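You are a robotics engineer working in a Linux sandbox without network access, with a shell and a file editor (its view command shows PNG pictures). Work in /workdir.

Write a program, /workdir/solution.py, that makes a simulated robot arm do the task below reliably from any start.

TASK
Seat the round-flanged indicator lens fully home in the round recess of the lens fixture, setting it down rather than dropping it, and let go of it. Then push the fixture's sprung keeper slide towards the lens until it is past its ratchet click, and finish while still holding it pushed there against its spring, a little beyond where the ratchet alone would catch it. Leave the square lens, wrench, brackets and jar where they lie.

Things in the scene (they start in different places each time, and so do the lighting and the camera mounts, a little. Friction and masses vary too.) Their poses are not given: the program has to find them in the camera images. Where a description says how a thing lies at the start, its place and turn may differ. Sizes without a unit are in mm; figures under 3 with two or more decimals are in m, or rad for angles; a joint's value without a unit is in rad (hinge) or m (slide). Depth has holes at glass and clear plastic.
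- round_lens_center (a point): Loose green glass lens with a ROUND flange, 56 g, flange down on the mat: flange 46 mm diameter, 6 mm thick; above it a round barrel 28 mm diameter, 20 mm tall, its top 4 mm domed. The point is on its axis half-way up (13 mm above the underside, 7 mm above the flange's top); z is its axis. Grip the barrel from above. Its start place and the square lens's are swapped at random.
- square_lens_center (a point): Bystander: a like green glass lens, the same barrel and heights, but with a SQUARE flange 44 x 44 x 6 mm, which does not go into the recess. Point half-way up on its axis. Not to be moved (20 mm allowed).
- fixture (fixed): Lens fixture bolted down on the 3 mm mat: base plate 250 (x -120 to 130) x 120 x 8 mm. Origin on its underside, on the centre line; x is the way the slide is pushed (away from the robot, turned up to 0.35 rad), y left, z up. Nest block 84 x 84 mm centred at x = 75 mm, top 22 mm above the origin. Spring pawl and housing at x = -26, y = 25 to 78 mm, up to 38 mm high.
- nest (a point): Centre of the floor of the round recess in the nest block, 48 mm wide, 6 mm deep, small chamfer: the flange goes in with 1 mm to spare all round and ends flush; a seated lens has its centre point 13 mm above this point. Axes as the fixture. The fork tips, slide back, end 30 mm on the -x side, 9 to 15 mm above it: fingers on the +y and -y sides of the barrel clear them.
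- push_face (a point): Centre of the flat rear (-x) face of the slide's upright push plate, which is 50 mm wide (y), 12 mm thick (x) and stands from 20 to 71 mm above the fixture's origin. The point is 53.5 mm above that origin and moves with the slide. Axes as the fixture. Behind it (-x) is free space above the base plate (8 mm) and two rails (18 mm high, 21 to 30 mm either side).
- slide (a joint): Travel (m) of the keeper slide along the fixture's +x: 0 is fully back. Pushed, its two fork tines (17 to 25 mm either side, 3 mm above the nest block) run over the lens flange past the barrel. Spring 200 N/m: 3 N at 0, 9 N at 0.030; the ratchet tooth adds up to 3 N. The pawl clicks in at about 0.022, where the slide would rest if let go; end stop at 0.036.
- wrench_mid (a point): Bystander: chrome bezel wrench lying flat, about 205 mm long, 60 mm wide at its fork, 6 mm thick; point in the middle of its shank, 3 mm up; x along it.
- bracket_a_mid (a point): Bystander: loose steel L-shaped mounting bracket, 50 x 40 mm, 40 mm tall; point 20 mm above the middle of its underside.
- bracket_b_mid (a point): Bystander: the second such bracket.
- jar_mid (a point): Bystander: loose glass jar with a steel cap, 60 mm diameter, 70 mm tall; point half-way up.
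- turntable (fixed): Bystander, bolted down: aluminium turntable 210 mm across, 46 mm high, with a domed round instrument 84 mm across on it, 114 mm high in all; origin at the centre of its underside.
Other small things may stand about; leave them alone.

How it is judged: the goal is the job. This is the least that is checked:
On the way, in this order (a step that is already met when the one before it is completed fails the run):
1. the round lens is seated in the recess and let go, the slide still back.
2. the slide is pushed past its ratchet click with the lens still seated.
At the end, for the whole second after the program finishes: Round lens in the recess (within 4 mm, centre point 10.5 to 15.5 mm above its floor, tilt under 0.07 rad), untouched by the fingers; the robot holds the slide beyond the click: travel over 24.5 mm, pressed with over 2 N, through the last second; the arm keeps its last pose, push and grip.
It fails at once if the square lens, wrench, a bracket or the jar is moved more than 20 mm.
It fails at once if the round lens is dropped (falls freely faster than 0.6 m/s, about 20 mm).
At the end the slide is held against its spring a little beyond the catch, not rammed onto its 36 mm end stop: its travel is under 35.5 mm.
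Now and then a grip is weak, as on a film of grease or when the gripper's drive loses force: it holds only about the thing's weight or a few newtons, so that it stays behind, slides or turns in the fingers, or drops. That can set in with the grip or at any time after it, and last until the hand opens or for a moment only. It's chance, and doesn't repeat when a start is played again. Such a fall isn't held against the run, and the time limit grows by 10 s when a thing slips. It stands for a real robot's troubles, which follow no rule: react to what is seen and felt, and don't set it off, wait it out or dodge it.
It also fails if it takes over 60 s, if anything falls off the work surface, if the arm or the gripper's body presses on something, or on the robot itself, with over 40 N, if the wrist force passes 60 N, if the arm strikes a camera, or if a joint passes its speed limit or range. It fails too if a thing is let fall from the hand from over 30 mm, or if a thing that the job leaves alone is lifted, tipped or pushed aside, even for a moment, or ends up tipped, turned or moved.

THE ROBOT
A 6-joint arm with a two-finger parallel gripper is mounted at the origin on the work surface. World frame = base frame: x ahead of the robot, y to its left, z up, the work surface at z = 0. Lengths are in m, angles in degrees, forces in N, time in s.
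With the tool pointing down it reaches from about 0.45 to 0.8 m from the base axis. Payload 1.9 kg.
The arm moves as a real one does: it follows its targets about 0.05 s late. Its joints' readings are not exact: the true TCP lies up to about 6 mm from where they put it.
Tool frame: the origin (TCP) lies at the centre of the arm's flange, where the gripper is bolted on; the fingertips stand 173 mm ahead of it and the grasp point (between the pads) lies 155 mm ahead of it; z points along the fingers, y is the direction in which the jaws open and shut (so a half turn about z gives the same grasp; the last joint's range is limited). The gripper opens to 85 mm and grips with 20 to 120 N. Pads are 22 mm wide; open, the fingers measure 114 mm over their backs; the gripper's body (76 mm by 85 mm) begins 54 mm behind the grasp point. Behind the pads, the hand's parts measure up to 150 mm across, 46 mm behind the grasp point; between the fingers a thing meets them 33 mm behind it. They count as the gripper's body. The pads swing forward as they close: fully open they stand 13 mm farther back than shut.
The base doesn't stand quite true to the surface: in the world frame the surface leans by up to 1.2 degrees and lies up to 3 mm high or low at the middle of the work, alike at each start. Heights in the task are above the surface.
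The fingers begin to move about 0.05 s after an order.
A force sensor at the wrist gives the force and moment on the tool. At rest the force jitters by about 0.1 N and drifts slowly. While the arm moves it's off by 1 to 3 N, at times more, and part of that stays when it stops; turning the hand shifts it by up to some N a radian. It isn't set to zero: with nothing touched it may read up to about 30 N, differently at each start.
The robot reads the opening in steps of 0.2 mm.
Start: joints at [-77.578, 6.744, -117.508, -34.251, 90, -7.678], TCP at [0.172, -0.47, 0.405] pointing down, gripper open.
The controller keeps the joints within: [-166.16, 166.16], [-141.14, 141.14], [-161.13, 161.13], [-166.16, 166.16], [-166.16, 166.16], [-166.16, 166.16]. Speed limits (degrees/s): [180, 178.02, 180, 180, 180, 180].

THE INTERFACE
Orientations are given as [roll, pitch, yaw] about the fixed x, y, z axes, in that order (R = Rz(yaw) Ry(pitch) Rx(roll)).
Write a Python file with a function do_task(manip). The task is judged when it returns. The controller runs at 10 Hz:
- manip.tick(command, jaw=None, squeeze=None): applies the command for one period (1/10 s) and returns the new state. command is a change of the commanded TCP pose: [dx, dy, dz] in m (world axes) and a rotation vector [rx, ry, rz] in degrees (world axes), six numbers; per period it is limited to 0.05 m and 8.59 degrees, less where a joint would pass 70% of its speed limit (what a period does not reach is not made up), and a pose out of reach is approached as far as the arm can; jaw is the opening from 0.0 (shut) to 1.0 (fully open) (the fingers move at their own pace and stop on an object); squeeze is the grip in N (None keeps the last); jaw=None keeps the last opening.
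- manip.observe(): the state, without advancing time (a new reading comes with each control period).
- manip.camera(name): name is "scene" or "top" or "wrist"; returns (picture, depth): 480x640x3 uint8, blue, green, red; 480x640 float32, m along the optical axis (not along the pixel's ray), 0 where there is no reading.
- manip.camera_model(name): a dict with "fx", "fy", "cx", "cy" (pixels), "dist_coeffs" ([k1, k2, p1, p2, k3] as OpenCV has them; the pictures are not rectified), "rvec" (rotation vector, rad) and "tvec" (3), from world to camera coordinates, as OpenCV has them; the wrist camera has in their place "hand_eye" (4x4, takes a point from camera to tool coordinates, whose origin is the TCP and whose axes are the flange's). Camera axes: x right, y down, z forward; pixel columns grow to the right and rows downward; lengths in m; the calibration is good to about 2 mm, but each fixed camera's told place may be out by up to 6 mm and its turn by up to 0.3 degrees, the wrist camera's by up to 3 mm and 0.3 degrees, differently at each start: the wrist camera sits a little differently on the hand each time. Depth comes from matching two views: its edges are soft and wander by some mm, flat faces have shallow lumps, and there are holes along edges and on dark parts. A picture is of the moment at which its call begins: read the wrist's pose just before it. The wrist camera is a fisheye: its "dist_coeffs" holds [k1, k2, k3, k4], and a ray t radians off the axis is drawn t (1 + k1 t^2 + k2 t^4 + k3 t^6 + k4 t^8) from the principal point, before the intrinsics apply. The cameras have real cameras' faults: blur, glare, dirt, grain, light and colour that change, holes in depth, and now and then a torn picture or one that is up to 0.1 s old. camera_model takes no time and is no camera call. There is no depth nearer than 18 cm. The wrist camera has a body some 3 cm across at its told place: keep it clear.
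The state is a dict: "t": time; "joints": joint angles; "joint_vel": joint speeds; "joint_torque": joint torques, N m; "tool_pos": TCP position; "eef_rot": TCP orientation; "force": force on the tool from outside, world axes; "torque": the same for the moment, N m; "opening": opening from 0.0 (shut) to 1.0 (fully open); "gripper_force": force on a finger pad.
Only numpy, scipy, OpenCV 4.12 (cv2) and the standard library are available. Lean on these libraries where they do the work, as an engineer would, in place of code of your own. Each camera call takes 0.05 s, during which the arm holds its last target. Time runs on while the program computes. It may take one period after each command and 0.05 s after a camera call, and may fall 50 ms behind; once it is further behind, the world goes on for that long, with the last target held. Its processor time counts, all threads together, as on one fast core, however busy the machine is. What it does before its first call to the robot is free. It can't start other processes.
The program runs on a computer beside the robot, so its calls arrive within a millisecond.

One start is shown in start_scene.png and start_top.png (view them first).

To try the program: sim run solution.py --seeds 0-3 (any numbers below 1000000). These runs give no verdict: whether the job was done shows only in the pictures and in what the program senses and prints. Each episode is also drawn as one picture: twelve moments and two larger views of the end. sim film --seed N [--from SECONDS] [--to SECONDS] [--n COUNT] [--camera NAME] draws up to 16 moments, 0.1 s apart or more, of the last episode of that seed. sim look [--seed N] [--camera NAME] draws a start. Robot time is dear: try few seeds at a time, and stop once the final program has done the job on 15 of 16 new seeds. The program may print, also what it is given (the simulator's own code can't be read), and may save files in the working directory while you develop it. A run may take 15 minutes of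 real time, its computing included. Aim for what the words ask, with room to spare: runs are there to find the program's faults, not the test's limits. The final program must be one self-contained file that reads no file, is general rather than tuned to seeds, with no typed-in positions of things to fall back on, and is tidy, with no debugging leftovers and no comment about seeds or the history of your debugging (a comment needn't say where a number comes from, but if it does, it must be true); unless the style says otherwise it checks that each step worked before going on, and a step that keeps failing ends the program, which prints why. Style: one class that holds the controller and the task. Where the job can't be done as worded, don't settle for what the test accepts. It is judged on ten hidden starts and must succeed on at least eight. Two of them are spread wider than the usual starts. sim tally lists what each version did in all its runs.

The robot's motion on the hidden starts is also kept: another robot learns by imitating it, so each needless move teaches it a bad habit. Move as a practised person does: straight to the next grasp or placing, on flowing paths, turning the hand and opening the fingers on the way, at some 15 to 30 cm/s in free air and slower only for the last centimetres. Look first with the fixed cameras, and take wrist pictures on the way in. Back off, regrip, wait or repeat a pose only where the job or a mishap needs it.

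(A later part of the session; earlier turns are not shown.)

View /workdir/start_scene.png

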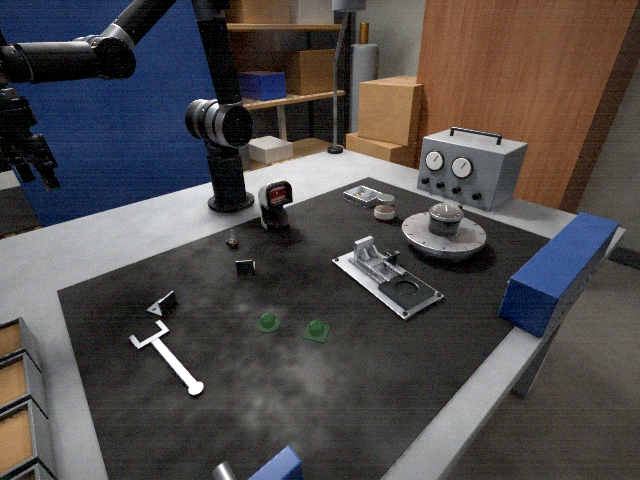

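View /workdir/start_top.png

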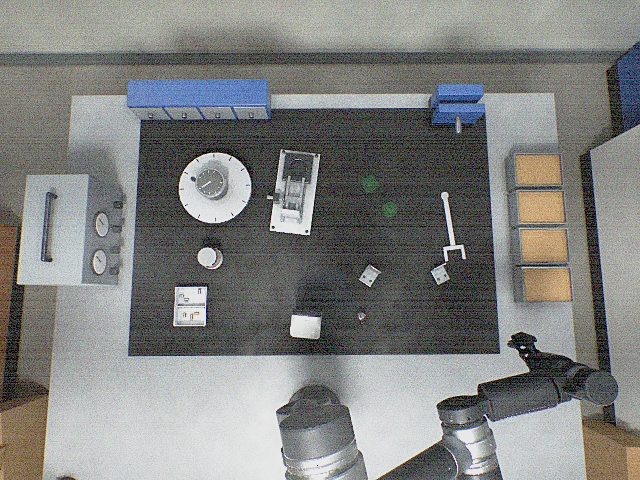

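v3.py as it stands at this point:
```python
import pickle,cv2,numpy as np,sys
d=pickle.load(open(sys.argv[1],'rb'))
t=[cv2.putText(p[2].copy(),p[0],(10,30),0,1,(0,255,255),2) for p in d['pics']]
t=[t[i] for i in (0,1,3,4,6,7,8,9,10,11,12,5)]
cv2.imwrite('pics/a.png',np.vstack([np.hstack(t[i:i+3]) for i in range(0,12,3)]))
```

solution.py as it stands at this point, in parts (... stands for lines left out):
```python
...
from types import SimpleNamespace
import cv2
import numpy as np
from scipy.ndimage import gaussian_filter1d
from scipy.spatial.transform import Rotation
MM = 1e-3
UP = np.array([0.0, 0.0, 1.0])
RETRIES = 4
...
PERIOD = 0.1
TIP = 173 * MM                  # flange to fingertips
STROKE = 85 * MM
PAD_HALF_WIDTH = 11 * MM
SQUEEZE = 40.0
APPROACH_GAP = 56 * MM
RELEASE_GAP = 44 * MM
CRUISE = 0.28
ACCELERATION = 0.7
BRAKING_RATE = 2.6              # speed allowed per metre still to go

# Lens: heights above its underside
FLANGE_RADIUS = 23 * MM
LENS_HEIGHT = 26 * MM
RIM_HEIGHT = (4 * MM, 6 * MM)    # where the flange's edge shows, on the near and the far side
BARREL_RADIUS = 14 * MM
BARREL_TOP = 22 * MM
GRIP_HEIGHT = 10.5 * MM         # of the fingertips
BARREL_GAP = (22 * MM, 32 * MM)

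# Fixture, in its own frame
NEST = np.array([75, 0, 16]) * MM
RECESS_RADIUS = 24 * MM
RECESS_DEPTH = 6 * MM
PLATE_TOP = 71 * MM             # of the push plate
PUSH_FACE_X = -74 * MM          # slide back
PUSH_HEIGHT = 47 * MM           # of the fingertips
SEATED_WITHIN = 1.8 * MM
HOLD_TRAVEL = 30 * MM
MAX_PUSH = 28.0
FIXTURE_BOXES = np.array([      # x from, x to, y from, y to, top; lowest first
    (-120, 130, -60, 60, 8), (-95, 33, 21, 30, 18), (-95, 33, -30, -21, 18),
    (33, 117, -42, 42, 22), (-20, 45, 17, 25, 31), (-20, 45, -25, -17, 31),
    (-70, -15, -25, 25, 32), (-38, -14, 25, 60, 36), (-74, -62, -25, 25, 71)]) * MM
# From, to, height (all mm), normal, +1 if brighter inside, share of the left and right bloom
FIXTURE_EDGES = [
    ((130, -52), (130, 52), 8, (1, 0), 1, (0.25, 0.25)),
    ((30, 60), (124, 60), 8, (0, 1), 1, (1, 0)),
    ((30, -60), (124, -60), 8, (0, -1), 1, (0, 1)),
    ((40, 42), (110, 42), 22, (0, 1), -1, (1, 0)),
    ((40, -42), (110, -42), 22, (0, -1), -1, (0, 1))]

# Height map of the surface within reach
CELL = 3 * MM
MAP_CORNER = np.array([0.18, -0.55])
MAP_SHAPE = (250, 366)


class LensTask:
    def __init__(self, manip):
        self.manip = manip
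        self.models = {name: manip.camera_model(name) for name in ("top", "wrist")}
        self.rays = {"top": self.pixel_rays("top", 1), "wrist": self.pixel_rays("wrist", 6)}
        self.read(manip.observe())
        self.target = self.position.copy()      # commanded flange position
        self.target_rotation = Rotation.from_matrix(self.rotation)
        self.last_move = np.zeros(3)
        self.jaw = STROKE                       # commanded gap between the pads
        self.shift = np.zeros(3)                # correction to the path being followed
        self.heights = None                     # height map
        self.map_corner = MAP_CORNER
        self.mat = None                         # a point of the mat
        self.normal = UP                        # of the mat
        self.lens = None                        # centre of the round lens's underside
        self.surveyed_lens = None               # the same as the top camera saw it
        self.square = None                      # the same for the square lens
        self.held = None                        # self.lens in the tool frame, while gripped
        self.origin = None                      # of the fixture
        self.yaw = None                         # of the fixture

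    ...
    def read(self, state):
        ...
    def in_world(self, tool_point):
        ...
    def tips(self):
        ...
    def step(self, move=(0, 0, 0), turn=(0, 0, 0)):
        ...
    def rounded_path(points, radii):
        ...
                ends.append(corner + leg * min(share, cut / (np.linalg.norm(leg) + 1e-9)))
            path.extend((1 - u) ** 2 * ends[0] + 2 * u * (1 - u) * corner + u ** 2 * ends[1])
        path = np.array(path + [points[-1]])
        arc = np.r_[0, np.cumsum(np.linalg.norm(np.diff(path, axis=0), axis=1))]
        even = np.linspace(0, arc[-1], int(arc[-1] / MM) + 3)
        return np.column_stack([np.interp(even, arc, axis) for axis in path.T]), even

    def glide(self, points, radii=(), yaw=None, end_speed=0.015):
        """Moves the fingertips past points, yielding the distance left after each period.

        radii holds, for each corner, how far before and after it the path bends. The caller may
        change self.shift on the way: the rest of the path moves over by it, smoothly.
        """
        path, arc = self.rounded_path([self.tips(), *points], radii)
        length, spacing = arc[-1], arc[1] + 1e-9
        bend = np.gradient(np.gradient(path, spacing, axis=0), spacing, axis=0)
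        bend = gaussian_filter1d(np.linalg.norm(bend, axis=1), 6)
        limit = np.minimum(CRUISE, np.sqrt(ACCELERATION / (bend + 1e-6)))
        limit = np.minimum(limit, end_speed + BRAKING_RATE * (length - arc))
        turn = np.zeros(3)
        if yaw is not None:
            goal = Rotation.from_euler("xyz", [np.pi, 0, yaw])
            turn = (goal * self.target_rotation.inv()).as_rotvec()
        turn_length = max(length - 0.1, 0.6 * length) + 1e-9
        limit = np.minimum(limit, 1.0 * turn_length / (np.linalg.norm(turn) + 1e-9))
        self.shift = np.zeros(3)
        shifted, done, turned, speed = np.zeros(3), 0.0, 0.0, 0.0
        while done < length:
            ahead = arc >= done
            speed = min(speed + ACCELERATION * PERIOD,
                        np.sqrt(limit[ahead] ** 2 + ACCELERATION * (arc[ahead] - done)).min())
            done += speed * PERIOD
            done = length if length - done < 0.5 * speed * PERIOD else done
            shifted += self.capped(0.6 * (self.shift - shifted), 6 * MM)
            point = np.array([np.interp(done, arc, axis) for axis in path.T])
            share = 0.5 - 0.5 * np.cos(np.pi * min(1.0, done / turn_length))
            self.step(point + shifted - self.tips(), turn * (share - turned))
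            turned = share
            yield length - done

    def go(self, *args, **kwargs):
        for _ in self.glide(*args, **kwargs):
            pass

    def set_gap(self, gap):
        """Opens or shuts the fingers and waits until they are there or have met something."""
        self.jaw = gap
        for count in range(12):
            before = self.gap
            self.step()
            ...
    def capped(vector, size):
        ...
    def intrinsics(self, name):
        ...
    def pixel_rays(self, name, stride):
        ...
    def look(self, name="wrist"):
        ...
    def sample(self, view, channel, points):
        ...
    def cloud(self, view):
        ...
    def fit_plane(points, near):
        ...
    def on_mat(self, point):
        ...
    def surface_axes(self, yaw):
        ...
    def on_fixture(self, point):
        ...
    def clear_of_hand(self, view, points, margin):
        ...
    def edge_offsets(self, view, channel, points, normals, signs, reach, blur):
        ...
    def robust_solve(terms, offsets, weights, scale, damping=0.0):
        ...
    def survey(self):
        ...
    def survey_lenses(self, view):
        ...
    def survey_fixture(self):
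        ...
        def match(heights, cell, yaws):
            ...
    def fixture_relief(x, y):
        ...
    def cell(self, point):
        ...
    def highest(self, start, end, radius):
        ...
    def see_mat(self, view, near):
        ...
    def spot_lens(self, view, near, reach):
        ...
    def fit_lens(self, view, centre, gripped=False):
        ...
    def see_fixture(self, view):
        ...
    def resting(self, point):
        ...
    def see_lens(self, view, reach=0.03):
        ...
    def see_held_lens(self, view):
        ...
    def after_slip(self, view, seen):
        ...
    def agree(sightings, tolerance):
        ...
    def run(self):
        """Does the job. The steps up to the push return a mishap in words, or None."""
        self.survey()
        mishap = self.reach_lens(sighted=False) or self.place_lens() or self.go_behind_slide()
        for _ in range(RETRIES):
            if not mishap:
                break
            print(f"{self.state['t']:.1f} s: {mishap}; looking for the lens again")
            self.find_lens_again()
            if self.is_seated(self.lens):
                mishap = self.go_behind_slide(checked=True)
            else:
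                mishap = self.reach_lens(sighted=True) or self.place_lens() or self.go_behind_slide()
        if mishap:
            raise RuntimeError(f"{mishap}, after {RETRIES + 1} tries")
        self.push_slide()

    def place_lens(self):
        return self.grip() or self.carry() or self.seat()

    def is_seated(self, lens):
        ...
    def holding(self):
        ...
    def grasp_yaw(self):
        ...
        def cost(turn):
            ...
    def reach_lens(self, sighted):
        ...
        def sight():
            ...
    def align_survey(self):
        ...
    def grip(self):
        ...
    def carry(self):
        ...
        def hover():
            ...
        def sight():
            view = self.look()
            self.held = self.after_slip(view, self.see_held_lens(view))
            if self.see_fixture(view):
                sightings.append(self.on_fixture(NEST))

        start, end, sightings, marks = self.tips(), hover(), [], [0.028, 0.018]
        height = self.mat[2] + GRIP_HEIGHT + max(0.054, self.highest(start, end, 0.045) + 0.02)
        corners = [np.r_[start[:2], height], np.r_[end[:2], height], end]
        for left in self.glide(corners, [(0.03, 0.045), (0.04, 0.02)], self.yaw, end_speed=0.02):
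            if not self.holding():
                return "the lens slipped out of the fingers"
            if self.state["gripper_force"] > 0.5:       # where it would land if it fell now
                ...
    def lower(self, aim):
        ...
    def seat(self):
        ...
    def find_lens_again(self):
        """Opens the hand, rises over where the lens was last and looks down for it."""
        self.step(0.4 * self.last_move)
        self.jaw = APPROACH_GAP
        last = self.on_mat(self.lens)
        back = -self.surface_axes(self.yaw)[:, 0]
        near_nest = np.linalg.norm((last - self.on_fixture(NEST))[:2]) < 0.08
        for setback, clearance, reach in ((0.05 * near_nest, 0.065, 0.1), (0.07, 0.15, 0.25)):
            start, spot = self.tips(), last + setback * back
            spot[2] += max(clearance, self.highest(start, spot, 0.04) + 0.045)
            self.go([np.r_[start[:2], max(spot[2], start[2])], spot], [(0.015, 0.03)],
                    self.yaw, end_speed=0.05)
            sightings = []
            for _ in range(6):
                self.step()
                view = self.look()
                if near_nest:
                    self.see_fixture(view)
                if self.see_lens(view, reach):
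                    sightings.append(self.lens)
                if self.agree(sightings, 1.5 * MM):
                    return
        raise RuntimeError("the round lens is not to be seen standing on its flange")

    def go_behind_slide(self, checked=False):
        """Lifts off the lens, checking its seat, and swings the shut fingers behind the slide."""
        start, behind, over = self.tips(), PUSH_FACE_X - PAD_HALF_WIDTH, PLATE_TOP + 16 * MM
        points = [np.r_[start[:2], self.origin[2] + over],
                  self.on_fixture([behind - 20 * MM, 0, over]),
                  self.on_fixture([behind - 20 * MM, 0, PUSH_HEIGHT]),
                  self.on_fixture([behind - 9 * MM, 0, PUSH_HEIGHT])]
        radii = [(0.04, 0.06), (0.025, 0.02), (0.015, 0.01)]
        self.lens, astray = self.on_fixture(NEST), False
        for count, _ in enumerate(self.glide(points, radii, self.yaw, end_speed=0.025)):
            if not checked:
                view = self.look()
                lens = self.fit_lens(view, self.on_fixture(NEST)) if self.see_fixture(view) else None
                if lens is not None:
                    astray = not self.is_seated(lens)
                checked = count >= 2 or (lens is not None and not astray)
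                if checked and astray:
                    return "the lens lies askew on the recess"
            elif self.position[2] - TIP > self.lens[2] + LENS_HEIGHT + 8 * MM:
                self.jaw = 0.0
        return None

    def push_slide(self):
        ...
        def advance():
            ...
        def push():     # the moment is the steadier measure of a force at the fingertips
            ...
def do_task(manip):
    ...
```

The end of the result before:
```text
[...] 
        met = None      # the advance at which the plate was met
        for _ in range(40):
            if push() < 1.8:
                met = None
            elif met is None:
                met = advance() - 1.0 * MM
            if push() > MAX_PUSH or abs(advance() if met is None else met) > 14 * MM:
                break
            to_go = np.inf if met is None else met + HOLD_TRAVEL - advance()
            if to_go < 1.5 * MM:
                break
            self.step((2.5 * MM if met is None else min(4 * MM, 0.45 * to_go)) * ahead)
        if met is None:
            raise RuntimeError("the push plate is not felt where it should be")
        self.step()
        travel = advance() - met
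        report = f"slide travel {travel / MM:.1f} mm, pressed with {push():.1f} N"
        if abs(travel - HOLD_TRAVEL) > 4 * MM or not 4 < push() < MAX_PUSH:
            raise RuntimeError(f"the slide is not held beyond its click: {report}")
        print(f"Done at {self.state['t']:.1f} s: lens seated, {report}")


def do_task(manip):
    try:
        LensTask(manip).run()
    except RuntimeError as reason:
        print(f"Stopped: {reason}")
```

```bash
cd /workdir; python3 - <<'E'
s=open('solution.py').read()
def rep(a,b):
    global s
    assert a in s,a
    s=s.replace(a,b)
rep("def glide(self, points, radii=(), yaw=None, end_speed=0.015):","def glide(self, points, radii, yaw, end_speed=0.015):")
rep('''"""Moves the fingertips past points, yielding the distance left after each period.''','''"""Moves the fingertips past points, turning to yaw; yields the distance left each period.''')
a=s.index("        turn = np.zeros(3)\n        if yaw is not None");b=s.index("        self.shift = np.zeros(3)\n        shifted")
s=s[:a]+'''        goal = Rotation.from_euler("xyz", [np.pi, 0, yaw])
        turn = (goal * self.target_rotation.inv()).as_rotvec()
        turn_length = max(length - 0.1, 0.6 * length) + 1e-9
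        shares = 0.5 - 0.5 * np.cos(np.pi * np.minimum(1.0, arc / turn_length))
        twist = np.linalg.norm(turn) * np.gradient(shares, spacing)
        limit = np.minimum(limit, TURN_RATE / (twist + 1e-6))
'''+s[b:]
rep("share = 0.5 - 0.5 * np.cos(np.pi * min(1.0, done / turn_length))","share = np.interp(done, arc, shares)")
rep("ACCELERATION = 0.7\n","ACCELERATION = 0.7\nTURN_RATE = 1.2\n")
rep('''    def go(self, *args, **kwargs):
        for _ in self.glide(*args, **kwargs):
            pass

''','')
rep('''            self.go([np.r_[start[:2], max(spot[2], start[2])], spot], [(0.015, 0.03)],
                    self.yaw, end_speed=0.05)
''','''            points = [np.r_[start[:2], max(spot[2], start[2])], spot]
            for _ in self.glide(points, [(0.015, 0.03)], self.yaw, end_speed=0.05):
                pass
''')
rep('''        mishap = self.reach_lens(sighted=False) or self.place_lens() or self.go_behind_slide()
''','''        mishap = self.reach_lens(sighted=False) or self.place_lens()
''')
rep("self.reach_lens(sighted=True) or self.place_lens() or self.go_behind_slide()","self.reach_lens(sighted=True) or self.place_lens()")
rep("return self.grip() or self.carry() or self.seat()","return self.grip() or self.carry() or self.seat() or self.go_behind_slide()")
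rep('''                lens = self.fit_lens(view, self.on_fixture(NEST)) if self.see_fixture(view) else None
                if lens is not None:
                    astray = not self.is_seated(lens)
                checked = count >= 2 or (lens is not None and not astray)
                if checked and astray:
''','''                if self.see_fixture(view):
                    lens = self.fit_lens(view, self.on_fixture(NEST))
                    if lens is not None:
                        checked = self.is_seated(lens)
                        astray = not checked
                checked = checked or count >= 2     # unseen, the depth that was felt stands
                if checked and astray:
''')
rep("behind - 20 * MM","behind - 16 * MM");rep("behind - 9 * MM","behind - 8 * MM");rep("(0.015, 0.01)]","(0.015, 0.007)]")
rep('self.state["gripper_force"] > 0.5: ','self.state["gripper_force"] > 0.1: ')
rep("class LensTask:\n",'class LensTask:\n    """The controller and the task."""\n\n')
rep("RIM_HEIGHT = (4 * MM, 6 * MM)    #","RIM_HEIGHT = (4 * MM, 6 * MM)   #")
rep("BARREL_GAP = (22 * MM, 32 * MM)","BARREL_GAP = (22 * MM, 32 * MM)     # gaps at which the barrel is between the pads")
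rep("# the same as the top camera saw it","# where the top camera saw it, until that is corrected")
rep("# the same for the square lens","# centre of the square lens's underside")
rep("top; lowest first","top; lowest first, slide parts roughly")
open('solution.py','w').write(s)
E
awk 'length>100{print FILENAME": "FNR": "length}' solution.py; python3 -m pyflakes solution.py 2>&1 | head -5; md5sum solution.py; sim run solution.py --seeds 100-103
```

```text
solution.py: 87: 102
4602746252506c8da035bcae96bd9e35  solution.py
seed 100: ran (10.78 s, 0.13 s of it while the program computed)
  peaks (forces smoothed over 0.04 s; joint_speed as a share of its limit): {'wrist_N': 17.81, 'joint_speed': 0.33}
  printed:
    Done at 9.5 s: lens seated, slide travel 29.7 mm, pressed with 8.6 N
seed 101: ran (10.67 s, 0.12 s of it while the program computed)
  peaks (forces smoothed over 0.04 s; joint_speed as a share of its limit): {'wrist_N': 17.75, 'joint_speed': 0.35}
  printed:
    Done at 9.4 s: lens seated, slide travel 29.8 mm, pressed with 8.7 N
seed 102: ran (11.32 s, 0.12 s of it while the program computed)
  peaks (forces smoothed over 0.04 s; joint_speed as a share of its limit): {'wrist_N': 21.87, 'joint_speed': 0.32}
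  printed:
    Done at 10.0 s: lens seated, slide travel 29.7 mm, pressed with 8.8 N
seed 103: ran (10.96 s, 0.11 s of it while the program computed)
  peaks (forces smoothed over 0.04 s; joint_speed as a share of its limit): {'wrist_N': 17.7, 'joint_speed': 0.38}
  printed:
    Done at 9.7 s: lens seated, slide travel 29.7 mm, pressed with 8.9 N
seed 100 drawn, picture: /workdir/pics/film_31_100.png
seed 101 drawn, picture: /workdir/pics/film_31_101.png
seed 102 drawn, picture: /workdir/pics/film_31_102.png
seed 103 drawn, picture: /workdir/pics/film_31_103.png
4 run
```

```bash
cd /workdir; sim run solution.py --seeds 104-109 | grep -v drawn
```

```text
seed 104: ran (10.58 s, 0.13 s of it while the program computed)
  peaks (forces smoothed over 0.04 s; joint_speed as a share of its limit): {'wrist_N': 18.33, 'joint_speed': 0.33}
  printed:
    Done at 9.3 s: lens seated, slide travel 29.7 mm, pressed with 8.8 N
seed 105: ran (10.58 s, 0.13 s of it while the program computed)
  peaks (forces smoothed over 0.04 s; joint_speed as a share of its limit): {'wrist_N': 16.75, 'joint_speed': 0.32}
  printed:
    Done at 9.3 s: lens seated, slide travel 29.7 mm, pressed with 9.2 N
seed 106: ran (10.78 s, 0.13 s of it while the program computed)
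  peaks (forces smoothed over 0.04 s; joint_speed as a share of its limit): {'wrist_N': 18.4, 'joint_speed': 0.32}
  printed:
    Done at 9.5 s: lens seated, slide travel 29.7 mm, pressed with 9.3 N
seed 107: ran (10.58 s, 0.13 s of it while the program computed)
  peaks (forces smoothed over 0.04 s; joint_speed as a share of its limit): {'wrist_N': 17.24, 'joint_speed': 0.35}
  printed:
    Done at 9.3 s: lens seated, slide travel 29.8 mm, pressed with 9.0 N
seed 108: ran (11.59 s, 0.09 s of it while the program computed)
  peaks (forces smoothed over 0.04 s; joint_speed as a share of its limit): {'wrist_N': 19.76, 'joint_speed': 0.35}
  printed:
    Done at 10.3 s: lens seated, slide travel 29.8 mm, pressed with 8.7 N
seed 109: ran (10.63 s, 0.08 s of it while the program computed)
  peaks (forces smoothed over 0.04 s; joint_speed as a share of its limit): {'wrist_N': 18.62, 'joint_speed': 0.32}
  printed:
    Done at 9.3 s: lens seated, slide travel 29.7 mm, pressed with 8.7 N
6 run
```

```bash
cd /workdir; sim run solution.py --seeds 110-115 | grep -v drawn; sim tally; python3 - <<'E'
import cv2,glob,numpy as np
t=[]
for s in range(100,116):
    im=cv2.imread(glob.glob(f'pics/film_*_{s}.png')[0])
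    t.append(cv2.putText(cv2.resize(im[760:960,205:375],(425,500),interpolation=cv2.INTER_CUBIC),str(s),(5,28),0,1,(0,255,255),2))
cv2.imwrite('pics/a.png',np.vstack([np.hstack(t[i:i+4]) for i in range(0,16,4)]))
E
```

View /workdir/pics/a.png

```text
seed 110: ran (11.32 s, 0.12 s of it while the program computed)
  peaks (forces smoothed over 0.04 s; joint_speed as a share of its limit): {'wrist_N': 17.37, 'joint_speed': 0.34}
  printed:
    Done at 10.0 s: lens seated, slide travel 29.7 mm, pressed with 8.7 N
seed 111: ran (11.17 s, 0.12 s of it while the program computed)
  peaks (forces smoothed over 0.04 s; joint_speed as a share of its limit): {'wrist_N': 18.2, 'joint_speed': 0.34}
  printed:
    Done at 9.9 s: lens seated, slide travel 29.6 mm, pressed with 9.0 N
seed 112: ran (11.94 s, 0.14 s of it while the program computed)
  peaks (forces smoothed over 0.04 s; joint_speed as a share of its limit): {'wrist_N': 22.88, 'joint_speed': 0.26}
  printed:
    Done at 10.6 s: lens seated, slide travel 29.7 mm, pressed with 8.7 N
seed 113: ran (10.77 s, 0.12 s of it while the program computed)
  peaks (forces smoothed over 0.04 s; joint_speed as a share of its limit): {'wrist_N': 18.17, 'joint_speed': 0.35}
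  printed:
    Done at 9.5 s: lens seated, slide travel 29.6 mm, pressed with 8.7 N
seed 114: ran (11.48 s, 0.08 s of it while the program computed)
  peaks (forces smoothed over 0.04 s; joint_speed as a share of its limit): {'wrist_N': 21.81, 'joint_speed': 0.36}
  printed:
    Done at 10.2 s: lens seated, slide travel 29.8 mm, pressed with 8.7 N
seed 115: ran (11.6 s, 0.1 s of it while the program computed)
  peaks (forces smoothed over 0.04 s; joint_speed as a share of its limit): {'wrist_N': 17.02, 'joint_speed': 0.38}
  printed:
    Done at 10.3 s: lens seated, slide travel 29.8 mm, pressed with 8.7 N
6 run
version 1, cap.py: 8 runs, on seeds 0-7; peak wrist force 0 N, highest fall 0 mm, largest shift of a thing to be left alone 0 mm
version 2, ex1.py: 1 runs, on seeds 1; peak wrist force 7 N, highest fall 0 mm, largest shift of a thing to be left alone 0 mm
version 3, dev.py: 2 runs, on seeds 0-1; peak wrist force 18 N, highest fall 2 mm, largest shift of a thing to be left alone 0 mm
version 4, dev.py: 2 runs, on seeds 2-3; peak wrist force 30 N, highest fall 0 mm, largest shift of a thing to be left alone 0 mm
version 5, dev.py: 5 runs, on seeds 0,4-7; peak wrist force 24 N, highest fall 0 mm, largest shift of a thing to be left alone 0 mm
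version 6, dev.py: 4 runs, on seeds 8-11; peak wrist force 19 N, highest fall 39 mm, largest shift of a thing to be left alone 0 mm
version 7, dev.py: 1 runs, on seeds 9; peak wrist force 18 N, highest fall 11 mm, largest shift of a thing to be left alone 0 mm
version 8, dev.py: 3 runs, on seeds 12-14; peak wrist force 35 N, highest fall 1 mm, largest shift of a thing to be left alone 0 mm
version 9, dev.py: 1 runs, on seeds 13; peak wrist force 18 N, highest fall 0 mm, largest shift of a thing to be left alone 0 mm
version 10, solution.py as it stands: 16 runs, on seeds 100-115; peak wrist force 23 N, highest fall 0 mm, largest shift of a thing to be left alone 0 mm
```

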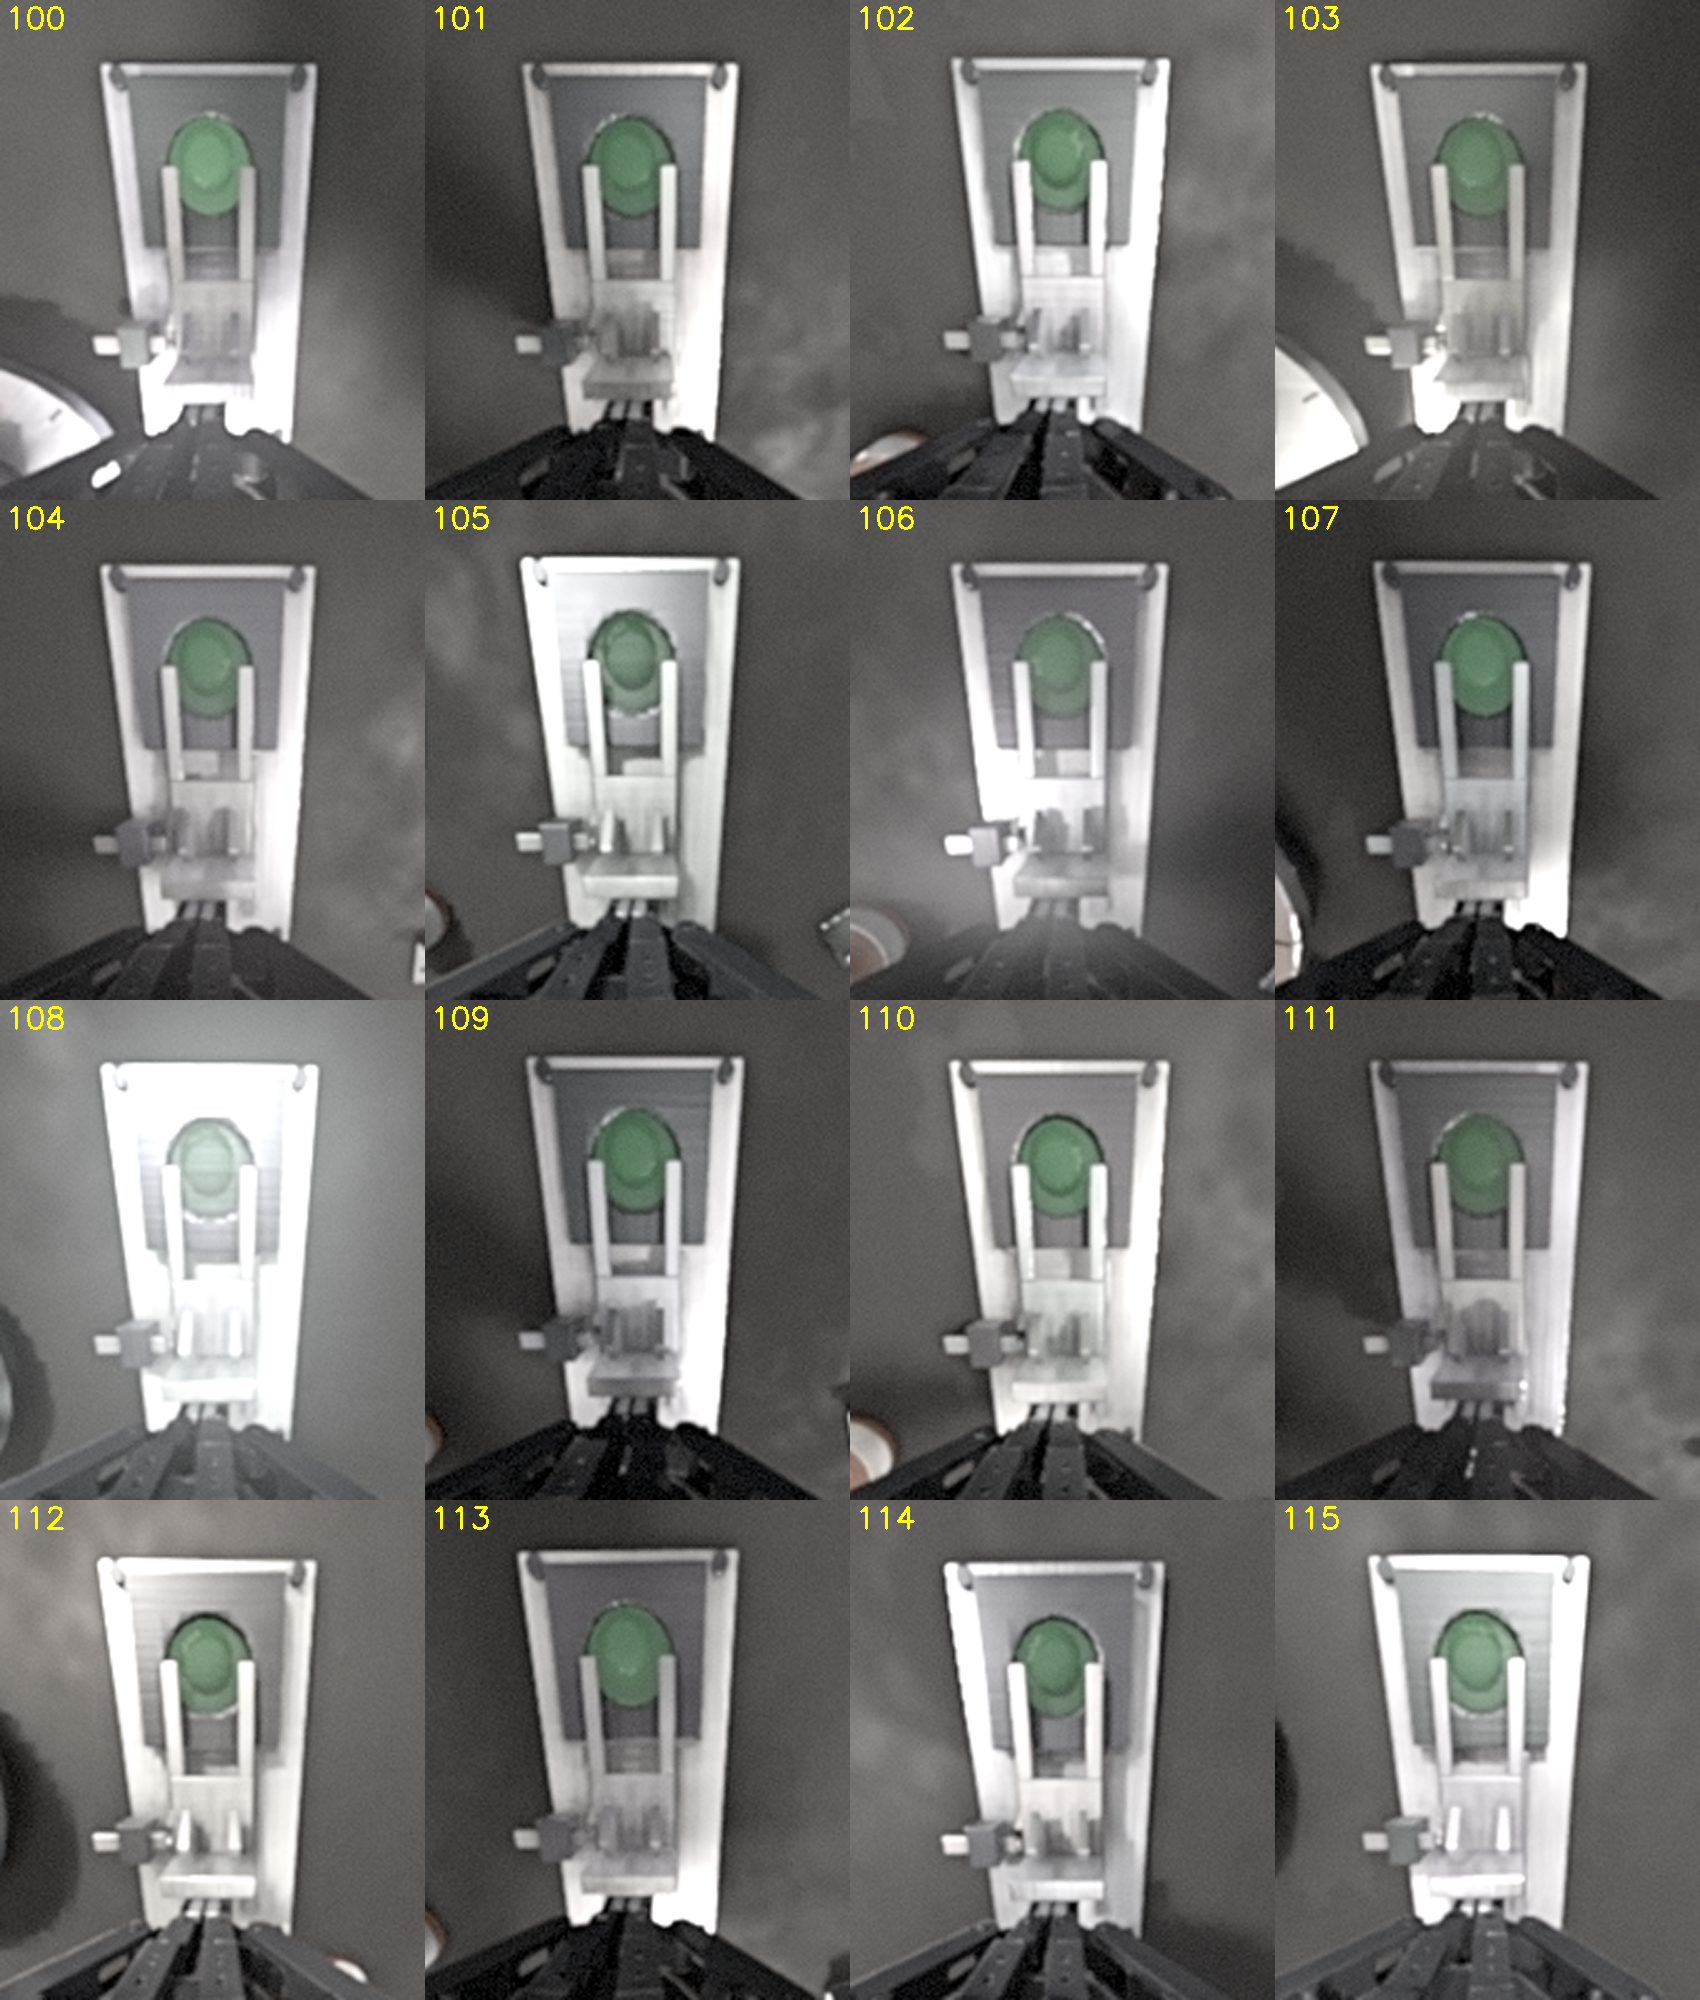

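```bash
cd /workdir; cat > smoke.py <<'E'
import pickle,numpy as np
from solution import *
class Fake:
    big=np.zeros(2)
    def camera_model(s,n): return s.M[n]
    def observe(s): return s.st
    def camera(s,n): return s.w
    def tick(s,c,j,q):
        assert np.isfinite(c).all();s.big=np.maximum(s.big,[np.linalg.norm(c[:3]),np.linalg.norm(c[3:])]);return s.st
for k,t,t2 in((11,6.18,None),(12,5.83,None),(13,12.29,9.14)):
    M,ev=pickle.load(open(f'data/run{k}.pkl','rb'));f=Fake();f.M=M;f.st=ev[0][1];pics=[]
    for a,b in zip(ev,ev[1:]):
        if a[0]=='obs' and b[0]=='cam' and b[1]=='wrist': pics.append((a[1],b[2]))
    T=LensTask(f);f.w=[e for e in ev if e[0]=='cam'][0][2];T.survey()
    f.st,f.w=pics[1];T.see_lens(T.look());T.align_survey()
    def at(t): f.st,f.w=min(pics,key=lambda p:abs(p[0]['t']-t));T.read(f.st);T.target=T.position.copy()
    at(t);T.lens=T.in_world(np.array([.05,0,.23]));T.find_lens_again();print(k,T.lens.round(4),T.is_seated(T.lens),T.reach_lens(True),T.go_behind_slide(True),f.big)
    if t2:
        at(t2);T.held=np.array([4,-1,189.7])*1e-3;T.set_gap=lambda g:setattr(T,'gap',g);print(T.seat())
E
python3 smoke.py; md5sum solution.py; mkdir -p dev && mv *.py dev/ && mv dev/solution.py . && rm -rf __pycache__ data/lock*; ls
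```

```text
11 [0.5773 0.096  0.0198] False None None [2.80620399e-02 7.30517505e+01]
12 [0.605  0.0666 0.007 ] False None None [ 0.02430563 12.06044179]
13 [0.5675 0.1563 0.0239] True None None [2.80130129e-02 7.30517543e+01]
the lens did not go home
4602746252506c8da035bcae96bd9e35  solution.py
data
dev
pics
solution.py
start_scene.png
start_top.png
```

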